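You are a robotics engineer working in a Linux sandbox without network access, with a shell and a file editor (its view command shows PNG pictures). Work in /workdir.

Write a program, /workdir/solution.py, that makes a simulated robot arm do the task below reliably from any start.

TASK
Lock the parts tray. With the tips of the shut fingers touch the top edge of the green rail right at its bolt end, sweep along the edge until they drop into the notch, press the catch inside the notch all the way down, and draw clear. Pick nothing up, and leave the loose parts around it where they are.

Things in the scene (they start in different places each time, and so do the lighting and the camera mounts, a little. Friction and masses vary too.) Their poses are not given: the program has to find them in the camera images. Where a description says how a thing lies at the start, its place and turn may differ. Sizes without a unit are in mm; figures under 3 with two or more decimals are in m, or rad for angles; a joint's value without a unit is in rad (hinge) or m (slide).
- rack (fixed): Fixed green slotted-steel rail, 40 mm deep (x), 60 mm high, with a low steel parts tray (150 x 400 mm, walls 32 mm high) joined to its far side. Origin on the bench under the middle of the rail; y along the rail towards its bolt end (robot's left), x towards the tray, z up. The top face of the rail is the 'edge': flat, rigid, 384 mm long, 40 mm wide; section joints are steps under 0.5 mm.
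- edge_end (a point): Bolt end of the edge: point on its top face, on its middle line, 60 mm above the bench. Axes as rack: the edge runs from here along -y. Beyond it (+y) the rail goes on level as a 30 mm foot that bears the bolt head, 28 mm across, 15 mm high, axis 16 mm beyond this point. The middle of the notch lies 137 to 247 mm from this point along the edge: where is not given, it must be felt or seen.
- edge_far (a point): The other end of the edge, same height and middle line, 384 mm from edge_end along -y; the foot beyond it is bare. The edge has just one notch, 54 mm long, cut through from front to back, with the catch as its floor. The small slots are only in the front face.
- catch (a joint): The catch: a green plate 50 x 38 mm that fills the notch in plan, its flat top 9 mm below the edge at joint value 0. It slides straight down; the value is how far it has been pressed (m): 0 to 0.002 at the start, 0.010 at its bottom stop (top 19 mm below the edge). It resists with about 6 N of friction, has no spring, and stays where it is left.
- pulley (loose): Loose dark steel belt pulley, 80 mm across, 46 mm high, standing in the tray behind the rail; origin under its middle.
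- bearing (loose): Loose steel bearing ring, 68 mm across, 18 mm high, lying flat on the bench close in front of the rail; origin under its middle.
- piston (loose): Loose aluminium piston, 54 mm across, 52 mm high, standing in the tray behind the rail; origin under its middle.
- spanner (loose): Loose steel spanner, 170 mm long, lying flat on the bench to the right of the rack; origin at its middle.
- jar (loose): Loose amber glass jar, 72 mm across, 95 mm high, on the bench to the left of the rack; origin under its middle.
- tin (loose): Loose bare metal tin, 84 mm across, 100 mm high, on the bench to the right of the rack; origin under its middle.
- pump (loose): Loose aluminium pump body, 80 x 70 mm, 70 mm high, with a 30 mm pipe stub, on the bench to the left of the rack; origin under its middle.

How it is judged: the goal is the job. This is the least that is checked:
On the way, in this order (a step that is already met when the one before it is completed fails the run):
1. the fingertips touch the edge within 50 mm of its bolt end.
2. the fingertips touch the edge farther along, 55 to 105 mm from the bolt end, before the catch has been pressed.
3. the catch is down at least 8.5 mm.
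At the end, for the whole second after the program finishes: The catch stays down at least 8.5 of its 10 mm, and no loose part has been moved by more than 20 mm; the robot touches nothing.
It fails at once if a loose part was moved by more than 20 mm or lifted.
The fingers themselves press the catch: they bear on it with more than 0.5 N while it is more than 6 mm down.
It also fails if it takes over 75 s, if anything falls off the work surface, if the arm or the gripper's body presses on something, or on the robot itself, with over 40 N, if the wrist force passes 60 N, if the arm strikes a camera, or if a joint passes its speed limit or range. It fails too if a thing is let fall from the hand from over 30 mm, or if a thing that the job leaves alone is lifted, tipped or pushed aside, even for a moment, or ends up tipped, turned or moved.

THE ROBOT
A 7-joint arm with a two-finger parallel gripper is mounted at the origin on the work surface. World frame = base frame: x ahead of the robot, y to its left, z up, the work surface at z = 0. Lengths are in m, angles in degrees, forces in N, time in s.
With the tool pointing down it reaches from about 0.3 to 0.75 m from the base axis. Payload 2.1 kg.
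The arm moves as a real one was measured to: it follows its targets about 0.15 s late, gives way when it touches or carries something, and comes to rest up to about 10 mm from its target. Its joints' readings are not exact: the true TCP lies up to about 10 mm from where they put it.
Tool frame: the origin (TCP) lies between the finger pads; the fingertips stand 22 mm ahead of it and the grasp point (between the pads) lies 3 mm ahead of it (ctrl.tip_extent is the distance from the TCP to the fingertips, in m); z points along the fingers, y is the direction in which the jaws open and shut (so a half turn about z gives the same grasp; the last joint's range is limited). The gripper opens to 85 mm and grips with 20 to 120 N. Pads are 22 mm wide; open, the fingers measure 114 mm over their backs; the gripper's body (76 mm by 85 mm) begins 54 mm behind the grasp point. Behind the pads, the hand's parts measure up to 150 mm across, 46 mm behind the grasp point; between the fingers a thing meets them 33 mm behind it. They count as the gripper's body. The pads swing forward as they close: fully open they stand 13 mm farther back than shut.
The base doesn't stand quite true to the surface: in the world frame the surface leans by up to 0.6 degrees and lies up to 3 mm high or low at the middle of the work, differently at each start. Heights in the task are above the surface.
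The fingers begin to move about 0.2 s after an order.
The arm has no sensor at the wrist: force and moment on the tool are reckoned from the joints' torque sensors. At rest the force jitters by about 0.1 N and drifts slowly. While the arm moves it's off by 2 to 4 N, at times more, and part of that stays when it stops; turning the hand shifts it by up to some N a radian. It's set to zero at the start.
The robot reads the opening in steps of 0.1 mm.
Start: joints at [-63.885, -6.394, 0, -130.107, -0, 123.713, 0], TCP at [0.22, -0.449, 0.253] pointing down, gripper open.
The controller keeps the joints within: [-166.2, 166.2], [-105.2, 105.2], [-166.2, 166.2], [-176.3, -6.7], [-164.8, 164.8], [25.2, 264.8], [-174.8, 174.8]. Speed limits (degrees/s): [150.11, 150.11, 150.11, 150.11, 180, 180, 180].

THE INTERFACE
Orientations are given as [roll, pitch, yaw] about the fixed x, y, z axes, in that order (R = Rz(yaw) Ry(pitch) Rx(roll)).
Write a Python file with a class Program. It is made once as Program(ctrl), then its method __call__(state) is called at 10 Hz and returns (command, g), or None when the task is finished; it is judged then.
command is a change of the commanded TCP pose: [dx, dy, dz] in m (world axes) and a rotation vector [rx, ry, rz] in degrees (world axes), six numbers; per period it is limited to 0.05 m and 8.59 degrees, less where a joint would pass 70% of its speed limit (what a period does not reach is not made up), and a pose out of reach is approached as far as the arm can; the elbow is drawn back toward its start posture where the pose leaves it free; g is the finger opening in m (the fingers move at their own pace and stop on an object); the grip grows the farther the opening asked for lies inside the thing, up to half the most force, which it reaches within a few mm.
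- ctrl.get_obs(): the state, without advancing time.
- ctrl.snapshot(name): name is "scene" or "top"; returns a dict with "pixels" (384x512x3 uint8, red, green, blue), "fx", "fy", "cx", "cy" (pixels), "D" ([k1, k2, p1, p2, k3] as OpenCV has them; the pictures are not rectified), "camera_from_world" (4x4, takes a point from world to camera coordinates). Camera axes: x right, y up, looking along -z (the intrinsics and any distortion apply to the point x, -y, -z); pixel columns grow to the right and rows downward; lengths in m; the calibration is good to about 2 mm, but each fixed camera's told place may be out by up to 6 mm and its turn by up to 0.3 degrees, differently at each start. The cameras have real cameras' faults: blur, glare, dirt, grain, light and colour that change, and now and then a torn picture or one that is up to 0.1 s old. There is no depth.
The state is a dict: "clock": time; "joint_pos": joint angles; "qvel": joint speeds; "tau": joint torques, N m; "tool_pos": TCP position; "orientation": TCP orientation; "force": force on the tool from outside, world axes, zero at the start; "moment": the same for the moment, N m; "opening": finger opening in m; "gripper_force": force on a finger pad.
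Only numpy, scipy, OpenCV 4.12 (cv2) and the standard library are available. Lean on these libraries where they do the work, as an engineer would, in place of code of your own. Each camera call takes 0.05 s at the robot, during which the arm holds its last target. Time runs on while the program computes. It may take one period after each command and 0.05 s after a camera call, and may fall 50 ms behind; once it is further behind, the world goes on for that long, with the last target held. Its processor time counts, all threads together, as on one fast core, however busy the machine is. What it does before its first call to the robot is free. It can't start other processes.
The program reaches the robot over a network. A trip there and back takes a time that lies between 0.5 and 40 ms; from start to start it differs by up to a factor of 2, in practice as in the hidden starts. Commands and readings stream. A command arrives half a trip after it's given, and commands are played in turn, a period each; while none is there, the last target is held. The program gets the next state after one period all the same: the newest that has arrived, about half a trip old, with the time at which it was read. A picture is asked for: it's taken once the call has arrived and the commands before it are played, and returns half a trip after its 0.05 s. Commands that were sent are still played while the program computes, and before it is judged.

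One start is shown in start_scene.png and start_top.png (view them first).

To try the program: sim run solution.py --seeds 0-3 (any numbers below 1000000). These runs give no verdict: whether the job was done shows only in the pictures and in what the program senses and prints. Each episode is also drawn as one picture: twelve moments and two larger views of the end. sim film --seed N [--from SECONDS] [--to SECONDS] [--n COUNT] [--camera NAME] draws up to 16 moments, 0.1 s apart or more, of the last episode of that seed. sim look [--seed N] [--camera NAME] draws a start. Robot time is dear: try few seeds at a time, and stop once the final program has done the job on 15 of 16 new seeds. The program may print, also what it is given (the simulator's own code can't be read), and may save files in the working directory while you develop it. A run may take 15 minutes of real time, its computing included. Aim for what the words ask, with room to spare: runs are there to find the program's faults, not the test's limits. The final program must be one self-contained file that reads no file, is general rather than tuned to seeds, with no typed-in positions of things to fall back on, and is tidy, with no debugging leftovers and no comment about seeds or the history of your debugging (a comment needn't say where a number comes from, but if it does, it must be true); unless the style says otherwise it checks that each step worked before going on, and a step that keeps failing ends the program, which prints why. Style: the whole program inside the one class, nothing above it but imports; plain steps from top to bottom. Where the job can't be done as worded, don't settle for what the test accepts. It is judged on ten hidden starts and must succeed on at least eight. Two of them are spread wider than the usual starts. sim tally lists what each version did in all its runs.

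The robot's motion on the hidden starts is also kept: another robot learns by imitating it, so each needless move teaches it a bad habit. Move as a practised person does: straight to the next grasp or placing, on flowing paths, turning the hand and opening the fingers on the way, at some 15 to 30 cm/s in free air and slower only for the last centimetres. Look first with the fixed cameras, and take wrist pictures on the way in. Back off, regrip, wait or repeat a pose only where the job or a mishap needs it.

View /workdir/start_scene.png

View /workdir/start_top.png

```bash
cd /workdir; ls -la; sim --help; sim run --help; sim look --help; sim film --help; python -c "import sys;print(sys.version)"; nproc
```

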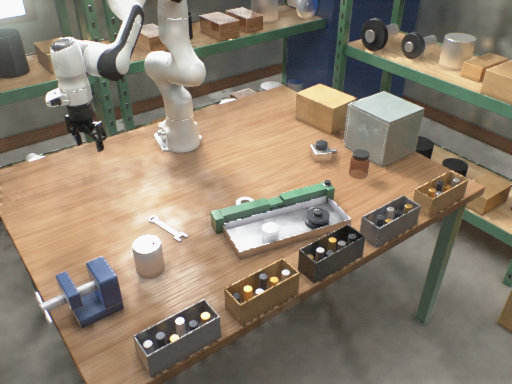

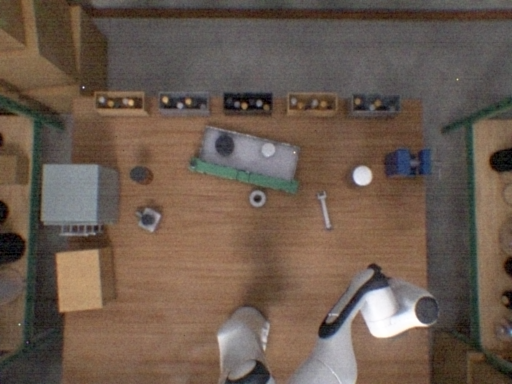

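```text
total 596
drwxr-xr-x  3 agent agent   4096 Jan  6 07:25 .
drwxr-xr-x 23 root  root    4096 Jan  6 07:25 ..
drwxr-xr-x  2 agent agent   4096 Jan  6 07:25 pics
-rw-r--r--  1 agent agent 299163 Jan  1  1970 start_scene.png
-rw-r--r--  1 agent agent 291338 Jan  1  1970 start_top.png
usage: sim [-h] {run,look,film,tally} ...

positional arguments:
  {run,look,film,tally}

options:
  -h, --help            show this help message and exit
usage: sim run [-h] [--seeds SEEDS] [--film] program

positional arguments:
  program

options:
  -h, --help     show this help message and exit
  --seeds SEEDS
  --film
usage: sim look [-h] [--seed SEED] [--camera CAMERA]

options:
  -h, --help       show this help message and exit
  --seed SEED
  --camera CAMERA
usage: sim film [-h] [--seed SEED] [--from START] [--to STOP] [--n N]
                [--camera CAMERA]

options:
  -h, --help       show this help message and exit
  --seed SEED
  --from START
  --to STOP
  --n N
  --camera CAMERA
3.13.15 (main, Aug  5 2026, 12:25:43) [GCC 15.3.0]
4
```

```bash
cd /workdir; mkdir -p data; cat > grab.py <<'E'
import numpy as np, pickle, time
class Program:
    def __init__(s, ctrl):
        s.c=ctrl
    def __call__(s, st):
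        d={'st':st,'tip':s.c.tip_extent}
        for n in ('scene','top'):
            d[n]=[s.c.snapshot(n) for _ in range(3)]
        pickle.dump(d,open('data/g_%d.pkl'%(time.time()*1000),'wb'))
        print(st, s.c.tip_extent, [a for a in dir(s.c) if a[0]!='_'])
        for n in ('scene','top'): print({k:v for k,v in d[n][0].items() if k!='pixels'})
        return None
E
sim run grab.py --seeds 0-5; ls data pics
```

```text
seed 0: ran (1.61 s)
  peaks (forces smoothed over 0.04 s; joint_speed as a share of its limit): {'wrist_N': 0.06, 'joint_speed': 0.0}
  printed:
    {'clock': 0.0, 'joint_pos': array([-6.38849540e+01, -6.42953250e+00,  2.75710587e-04, -1.30188119e+02,
           -5.97338373e-06,  1.23714142e+02,  2.66837954e-04]), 'qvel': array([-0.03480354, -0.00925612, -0.0328292 , -0.00928811,  0.01055267,
            0.05628292,  0.03318044]), 'tau': array([ -0.11567619, -26.72378365,  -0.15671809,  23.10928842,
             0.66140906,   2.45785726,   0.09704731]), 'tool_pos': array([ 0.21986587, -0.44849864,  0.25298528]), 'orientation': array([ 1.79999964e+02,  4.44446072e-02, -6.38849436e+01]), 'force': array([0., 0., 0.]), 'moment': array([-0.00223334, -0.00144461, -0.0033593 ]), 'gripper_force': 0.0, 'opening': 0.08542799999999999} 0.022 ['PlanningError', 'get_obs', 'snapshot', 'tip_extent']
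    {'fx': 489.65333333333336, 'fy': 489.0346666666667, 'cx': 255.07333333333335, 'cy': 196.748, 'D': array([0., 0., 0., 0., 0.]), 'camera_from_world': array([[ 0.59702847,  0.80218599,  0.00739269, -0.30427705],
           [-0.46938357,  0.34183676,  0.81414169,  0.20554592],
           [ 0.65056597, -0.48953577,  0.5806192 , -2.05857005],
           [ 0.        ,  0.        ,  0.        ,  1.        ]])}
    {'fx': 340.576, 'fy': 340.576, 'cx': 255.5, 'cy': 191.5, 'D': array([-0.05,  0.06,  0.  ,  0.  ,  0.  ]), 'camera_from_world': array([[-0.00735396, -0.99996512, -0.00395893, -0.03402755],
           [ 0.99735023, -0.00762117,  0.07234943, -0.55411176],
           [-0.07237708, -0.00341638,  0.99737149, -1.35786776],
           [ 0.        ,  0.        ,  0.        ,  1.        ]])}
seed 1: ran (1.68 s, 0.07 s of it while the program computed)
  peaks (forces smoothed over 0.04 s; joint_speed as a share of its limit): {'wrist_N': 0.04, 'joint_speed': 0.0}
  printed:
    {'clock': 0.0, 'joint_pos': array([-6.38847697e+01, -6.42937312e+00,  3.61609109e-05, -1.30188315e+02,
            3.95315357e-05,  1.23714595e+02, -7.80367647e-05]), 'qvel': array([-0.02857159, -0.0030738 ,  0.03105841,  0.01518598,  0.01922568,
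            0.03177184,  0.01271125]), 'tau': array([  0.16054108, -26.71483322,   0.16571889,  23.1615049 ,
             0.71572944,   2.47557145,   0.09597201]), 'tool_pos': array([ 0.2198658 , -0.44849917,  0.25298304]), 'orientation': array([-1.79999971e+02,  4.43463805e-02, -6.38846777e+01]), 'force': array([0., 0., 0.]), 'moment': array([ 0.00331499, -0.00758455,  0.00224397]), 'gripper_force': 0.0, 'opening': 0.08542799999999999} 0.022 ['PlanningError', 'get_obs', 'snapshot', 'tip_extent']
    {'fx': 489.65333333333336, 'fy': 489.0346666666667, 'cx': 255.07333333333335, 'cy': 196.748, 'D': array([0., 0., 0., 0., 0.]), 'camera_from_world': array([[ 6.06633496e-01,  7.94980986e-01,  1.01639247e-03,
            -3.12197497e-01],
           [-4.46738594e-01,  3.39838846e-01,  8.27607508e-01,
             2.00276660e-01],
           [ 6.57586823e-01, -5.02508498e-01,  5.61306316e-01,
            -2.05256337e+00],
           [ 0.00000000e+00,  0.00000000e+00,  0.00000000e+00,
             1.00000000e+00]])}
    {'fx': 340.576, 'fy': 340.576, 'cx': 255.5, 'cy': 191.5, 'D': array([-0.05,  0.06,  0.  ,  0.  ,  0.  ]), 'camera_from_world': array([[-2.04901988e-02, -9.99789474e-01, -1.07662753e-03,
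            -1.34083898e-02],
           [ 9.97221120e-01, -2.05146841e-02,  7.16183334e-02,
            -5.47713239e-01],
           [-7.16253425e-02,  3.93838173e-04,  9.97431529e-01,
            -1.37838096e+00],
           [ 0.00000000e+00,  0.00000000e+00,  0.00000000e+00,
             1.00000000e+00]])}
seed 2: ran (1.67 s, 0.07 s of it while the program computed)
  peaks (forces smoothed over 0.04 s; joint_speed as a share of its limit): {'wrist_N': 0.05, 'joint_speed': 0.0}
  printed:
    {'clock': 0.0, 'joint_pos': array([-6.38845290e+01, -6.42935955e+00,  1.73276448e-04, -1.30188131e+02,
           -1.47463021e-04,  1.23714754e+02,  3.45276297e-05]), 'qvel': array([ 0.02675446,  0.02191493,  0.00940016, -0.00634945,  0.0116069 ,
            0.03778598,  0.03186235]), 'tau': array([ -0.17993322, -26.70881934,  -0.28507972,  23.11170749,
             0.67673336,   2.46270661,   0.03412615]), 'tool_pos': array([ 0.21986912, -0.44849976,  0.25298461]), 'orientation': array([ 1.79999858e+02,  4.40174714e-02, -6.38843095e+01]), 'force': array([0., 0., 0.]), 'moment': array([ 0.00083487,  0.00435557, -0.00237221]), 'gripper_force': 0.0, 'opening': 0.08542799999999999} 0.022 ['PlanningError', 'get_obs', 'snapshot', 'tip_extent']
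    {'fx': 489.65333333333336, 'fy': 489.0346666666667, 'cx': 255.07333333333335, 'cy': 196.748, 'D': array([0., 0., 0., 0., 0.]), 'camera_from_world': array([[ 0.59799995,  0.80136281, -0.01461884, -0.29913052],
           [-0.45804595,  0.3566608 ,  0.81424013,  0.21905465],
           [ 0.65771572, -0.48021945,  0.58034413, -2.06000664],
           [ 0.        ,  0.        ,  0.        ,  1.        ]])}
    {'fx': 340.576, 'fy': 340.576, 'cx': 255.5, 'cy': 191.5, 'D': array([-0.05,  0.06,  0.  ,  0.  ,  0.  ]), 'camera_from_world': array([[ 0.01214245, -0.99980695,  0.01544761, -0.04557015],
           [ 0.99683244,  0.01331777,  0.07840737, -0.55390045],
           [-0.07859796,  0.01444662,  0.99680171, -1.37982607],
           [ 0.        ,  0.        ,  0.        ,  1.        ]])}
seed 3: ran (1.62 s)
  peaks (forces smoothed over 0.04 s; joint_speed as a share of its limit): {'wrist_N': 0.04, 'joint_speed': 0.0}
  printed:
    {'clock': 0.0, 'joint_pos': array([-6.38847019e+01, -6.42960662e+00,  1.20848349e-03, -1.30188424e+02,
            2.84000918e-04,  1.23714632e+02,  9.17964724e-05]), 'qvel': array([ 0.00423927,  0.01099101,  0.0038604 , -0.04606504, -0.00639248,
           -0.00964694,  0.05731734]), 'tau': array([ -0.26828803, -26.87064517,  -0.41565133,  22.99355811,
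             0.66997194,   2.48181562,   0.10919041]), 'tool_pos': array([ 0.2198758 , -0.44849396,  0.25298427]), 'orientation': array([-1.79999899e+02,  4.41846766e-02, -6.38837506e+01]), 'force': array([0., 0., 0.]), 'moment': array([-0.00220627, -0.00306712, -0.00469016]), 'gripper_force': 0.0, 'opening': 0.08542799999999999} 0.022 ['PlanningError', 'get_obs', 'snapshot', 'tip_extent']
    {'fx': 489.65333333333336, 'fy': 489.0346666666667, 'cx': 255.07333333333335, 'cy': 196.748, 'D': array([0., 0., 0., 0., 0.]), 'camera_from_world': array([[ 0.59536383,  0.80345126,  0.0028261 , -0.29548941],
           [-0.47466387,  0.3488874 ,  0.8080667 ,  0.23630263],
           [ 0.64825622, -0.48243513,  0.58908422, -2.06321605],
           [ 0.        ,  0.        ,  0.        ,  1.        ]])}
    {'fx': 340.576, 'fy': 340.576, 'cx': 255.5, 'cy': 191.5, 'D': array([-0.05,  0.06,  0.  ,  0.  ,  0.  ]), 'camera_from_world': array([[ 0.02348969, -0.99967742, -0.00965889, -0.02528962],
           [ 0.99785902,  0.0228549 ,  0.0612783 , -0.53190075],
           [-0.06103778, -0.01107762,  0.99807398, -1.38598994],
           [ 0.        ,  0.        ,  0.        ,  1.        ]])}
seed 4: ran (1.62 s)
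  peaks (forces smoothed over 0.04 s; joint_speed as a share of its limit): {'wrist_N': 0.06, 'joint_speed': 0.0}
  printed:
    {'clock': 0.0, 'joint_pos': array([-6.38847187e+01, -6.42944890e+00,  9.93681945e-05, -1.30188134e+02,
            7.85362560e-05,  1.23714533e+02, -2.78423757e-04]), 'qvel': array([-0.01187264, -0.02463374, -0.01407729,  0.00444684,  0.01432398,
            0.00945359, -0.04107951]), 'tau': array([ 1.30414347e-01, -2.68714816e+01,  4.20595612e-02,  2.30834785e+01,
            6.50306883e-01,  2.52949147e+00,  1.99602405e-02]), 'tool_pos': array([ 0.21986726, -0.44849967,  0.25298503]), 'orientation': array([-1.79999946e+02,  4.41523043e-02, -6.38843851e+01]), 'force': array([0., 0., 0.]), 'moment': array([ 0.00871158, -0.00625702,  0.00935524]), 'gripper_force': 0.0, 'opening': 0.08542799999999999} 0.022 ['PlanningError', 'get_obs', 'snapshot', 'tip_extent']
    {'fx': 489.65333333333336, 'fy': 489.0346666666667, 'cx': 255.07333333333335, 'cy': 196.748, 'D': array([0., 0., 0., 0., 0.]), 'camera_from_world': array([[ 0.59273109,  0.80521659, -0.01720757, -0.30085158],
           [-0.44777554,  0.3472222 ,  0.8239744 ,  0.17695011],
           [ 0.66945271, -0.48069012,  0.56636568, -2.06261445],
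           [ 0.        ,  0.        ,  0.        ,  1.        ]])}
    {'fx': 340.576, 'fy': 340.576, 'cx': 255.5, 'cy': 191.5, 'D': array([-0.05,  0.06,  0.  ,  0.  ,  0.  ]), 'camera_from_world': array([[ 0.01323441, -0.99982523, -0.01320467, -0.02187921],
           [ 0.99676479,  0.01214459,  0.07945096, -0.55714627],
           [-0.07927671, -0.01421343,  0.99675131, -1.37850979],
           [ 0.        ,  0.        ,  0.        ,  1.        ]])}
seed 5: ran (1.62 s)
  peaks (forces smoothed over 0.04 s; joint_speed as a share of its limit): {'wrist_N': 0.05, 'joint_speed': 0.0}
  printed:
    {'clock': 0.0, 'joint_pos': array([-6.38846891e+01, -6.42945496e+00,  5.43620418e-05, -1.30188314e+02,
            1.17492110e-04,  1.23714245e+02, -3.43566867e-04]), 'qvel': array([-0.01597255, -0.05443837,  0.02190171,  0.0029666 ,  0.01563542,
           -0.04398542,  0.01549649]), 'tau': array([ -0.1091335 , -26.70924082,  -0.19494578,  23.05234251,
             0.63962501,   2.45303688,   0.12070307]), 'tool_pos': array([ 0.21986613, -0.44849738,  0.25298322]), 'orientation': array([-1.79999908e+02,  4.46136541e-02, -6.38843568e+01]), 'force': array([0., 0., 0.]), 'moment': array([-0.00073623,  0.00197065,  0.00315897]), 'gripper_force': 0.0, 'opening': 0.08542799999999999} 0.022 ['PlanningError', 'get_obs', 'snapshot', 'tip_extent']
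    {'fx': 489.65333333333336, 'fy': 489.0346666666667, 'cx': 255.07333333333335, 'cy': 196.748, 'D': array([0., 0., 0., 0., 0.]), 'camera_from_world': array([[ 0.59340853,  0.80459939,  0.02204867, -0.30212338],
           [-0.47235114,  0.32592711,  0.81893585,  0.21571274],
           [ 0.65172902, -0.49637823,  0.57346137, -2.06013084],
           [ 0.        ,  0.        ,  0.        ,  1.        ]])}
    {'fx': 340.576, 'fy': 340.576, 'cx': 255.5, 'cy': 191.5, 'D': array([-0.05,  0.06,  0.  ,  0.  ,  0.  ]), 'camera_from_world': array([[-0.01613585, -0.9998513 ,  0.00608418, -0.02699021],
           [ 0.99759797, -0.01568893,  0.06746961, -0.54144883],
           [-0.06736413,  0.00715825,  0.99770278, -1.3687565 ],
           [ 0.        ,  0.        ,  0.        ,  1.        ]])}
6 run
data:
g_1799220360326.pkl
g_1799220360590.pkl
g_1799220360801.pkl
g_1799220360979.pkl
g_1799220375598.pkl
g_1799220376222.pkl

pics:
```

```bash
cd /workdir; cat > view.py <<'E'
import pickle,glob,numpy as np,cv2
rows=[]
for f in sorted(glob.glob('data/g_*.pkl')):
    d=pickle.load(open(f,'rb'))
    a=d['scene'][0]['pixels'][150:270,180:380]; b=d['top'][0]['pixels'][110:230,160:360]
    rows.append(np.hstack([cv2.resize(x,None,fx=4,fy=4,interpolation=cv2.INTER_CUBIC) for x in (a,b)]))
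cv2.imwrite('v0.png',np.vstack(rows[:3])[...,::-1]);cv2.imwrite('v1.png',np.vstack(rows[3:6])[...,::-1])
E
python view.py
```

View /workdir/v0.png

View /workdir/v1.png

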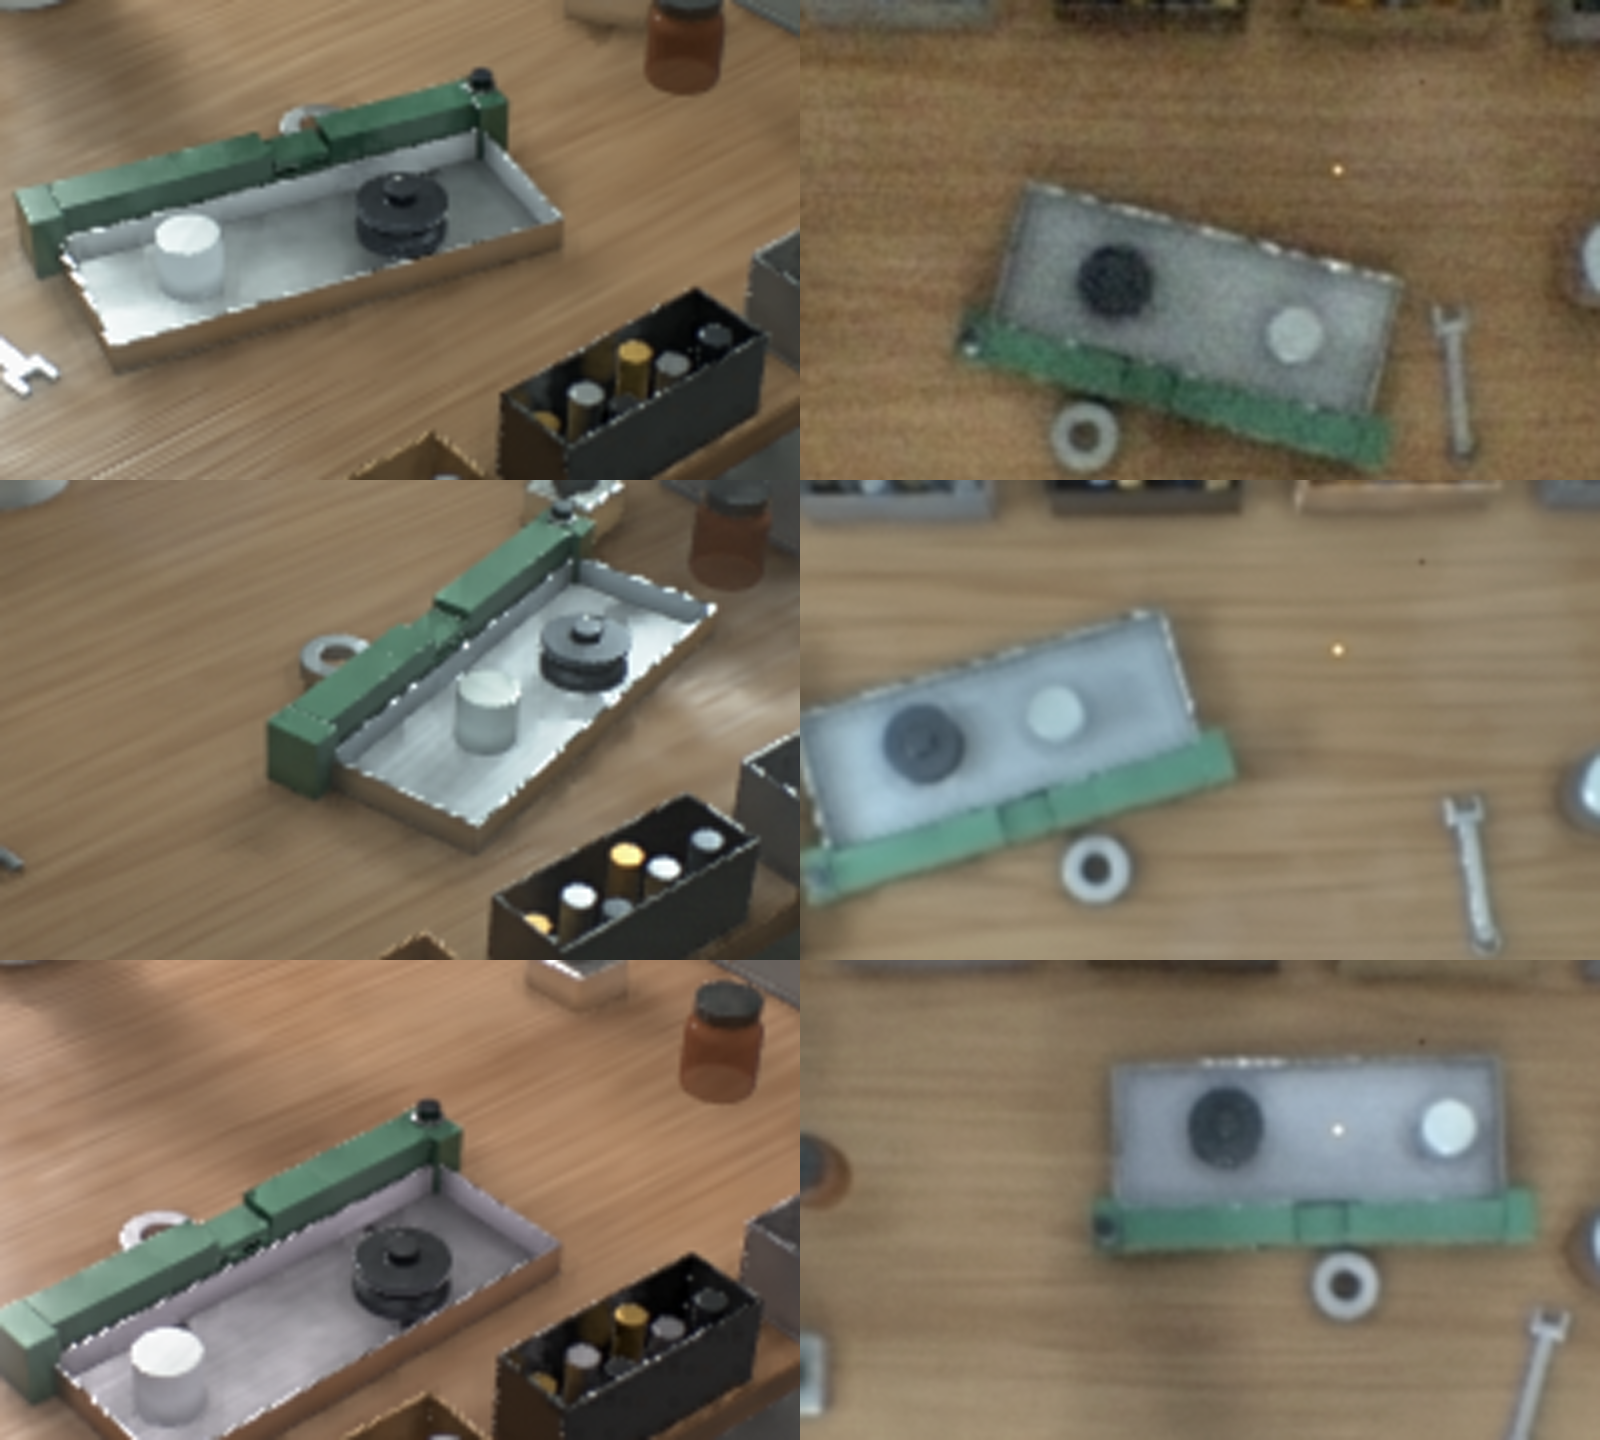

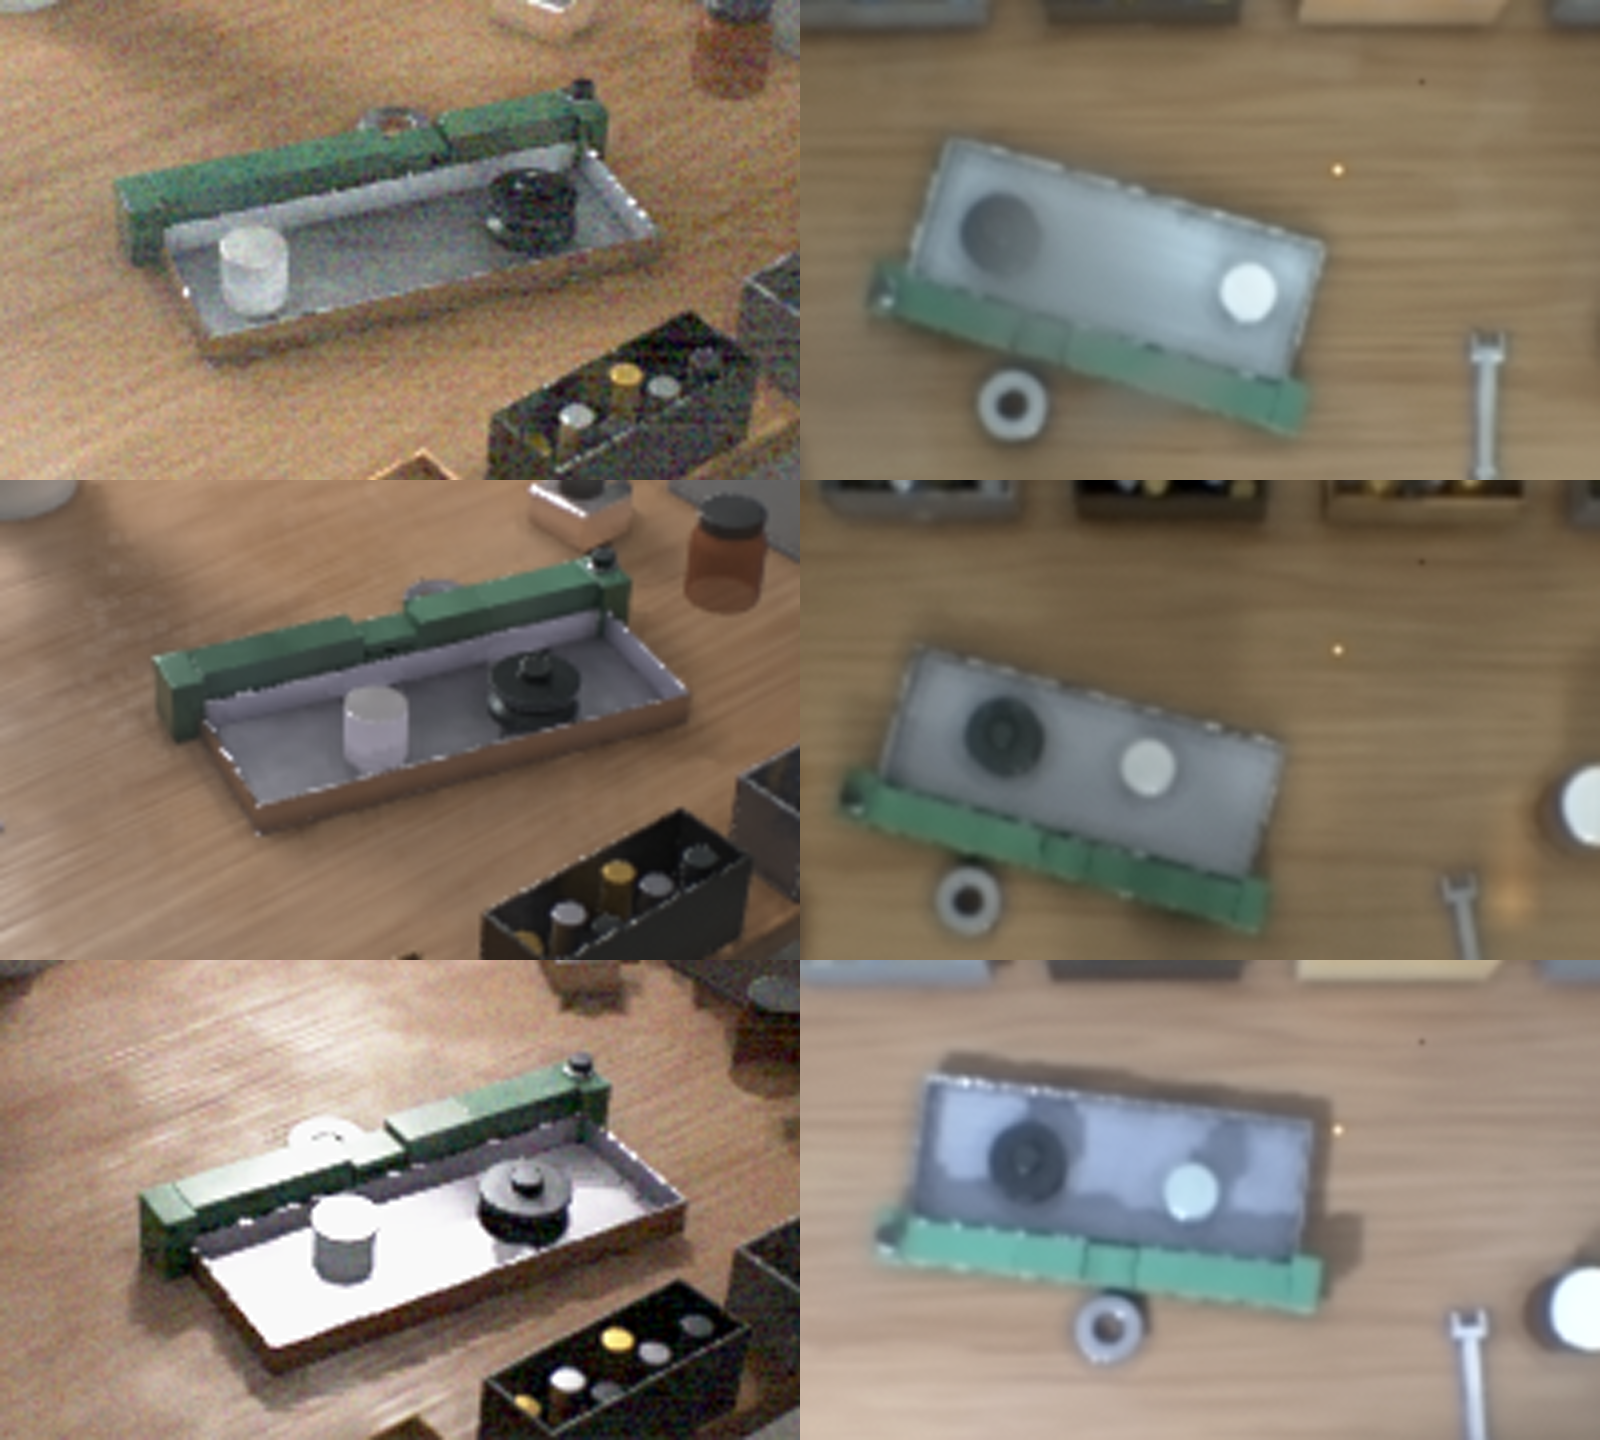

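```bash
cd /workdir; cat > vis.py <<'E'
import pickle,glob,numpy as np,cv2
def proj(c,P):
    T=c['camera_from_world']; q=(P.reshape(-1,3)@T[:3,:3].T+T[:3,3])*[1,-1,-1]
    x,y=q[:,0]/q[:,2],q[:,1]/q[:,2]; r=x*x+y*y; k=c['D']; f=1+k[0]*r+k[1]*r*r+k[4]*r**3
    return np.stack([c['fx']*x*f+c['cx'],c['fy']*y*f+c['cy']],-1).reshape(P.shape[:-1]+(2,)).astype(np.float32)
def rect(c,img,o,yaw,us,vs,z=.06):
    U,V=np.meshgrid(us,vs); ey=np.array([-np.sin(yaw),np.cos(yaw)]); ex=np.array([np.cos(yaw),np.sin(yaw)])
    P=np.dstack([o+U[...,None]*ey+V[...,None]*ex,np.full(U.shape,z)])
    return cv2.remap(img,proj(c,P),None,cv2.INTER_CUBIC)
def green(im):
    im=im.astype(np.float32); return (im[...,1]-np.maximum(im[...,0],im[...,2]*.9))/(im.mean(2)+20)
if __name__=='__main__':
  rows=[]
  for f in sorted(glob.glob('data/g_*.pkl')):
    d=pickle.load(open(f,'rb')); c=d['top'][0]
    im=np.mean([s['pixels'] for s in d['top']],0).astype(np.float32)
    us=np.arange(-.55,.55,.002);vs=np.arange(.25,.85,.002)
    g=cv2.GaussianBlur(green(rect(c,im,np.zeros(2),0,us,vs)),(0,0),1.5)
    n,l,st,_=cv2.connectedComponentsWithStats((g>.1).astype(np.uint8)); k=1+st[1:,4].argmax()
    i,j=np.nonzero(l==k); p=np.c_[vs[i],us[j]]; m=p.mean(0); e=np.linalg.svd(p-m,full_matrices=0)[2][0]; e*=np.sign(e[1]); yaw=np.arctan2(-e[0],e[1])
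    print(m,np.degrees(yaw),np.ptp(p@e),st[k,4])
    us=np.arange(.26,-.26,-.001);vs=np.arange(.07,-.07,-.001)
    a=rect(c,im,m,yaw,us,vs); b=rect(d['scene'][0],np.mean([s['pixels'] for s in d['scene']],0).astype(np.float32),m,yaw,us,vs)
    r=np.hstack([a,np.dstack([green(a)*400+100]*3),b])
    for o in (0,520,1040): cv2.rectangle(r,(o+260-222,50),(o+260+222,90),(255,0,0),1)
    rows.append(r)
  cv2.imwrite('v0.png',np.vstack(rows).clip(0,255)[...,::-1].astype(np.uint8))
E
python vis.py
```

View /workdir/v0.png

```text
[ 0.49067381 -0.03173891] -14.173490988621461 0.4375771663258031 5883
[0.53766285 0.136588  ] 15.17109981583979 0.4466149545319443 4983
[ 0.59699749 -0.15021037] 2.788294199484195 0.44254692033200427 4782
[0.52894166 0.05374217] -16.764258811327565 0.4419538058374688 4662
[0.50919032 0.11374911] -14.68442463701156 0.4382217825255028 5333
[0.55903442 0.0319707 ] -7.05615543252993 0.4262131526069316 4300
```

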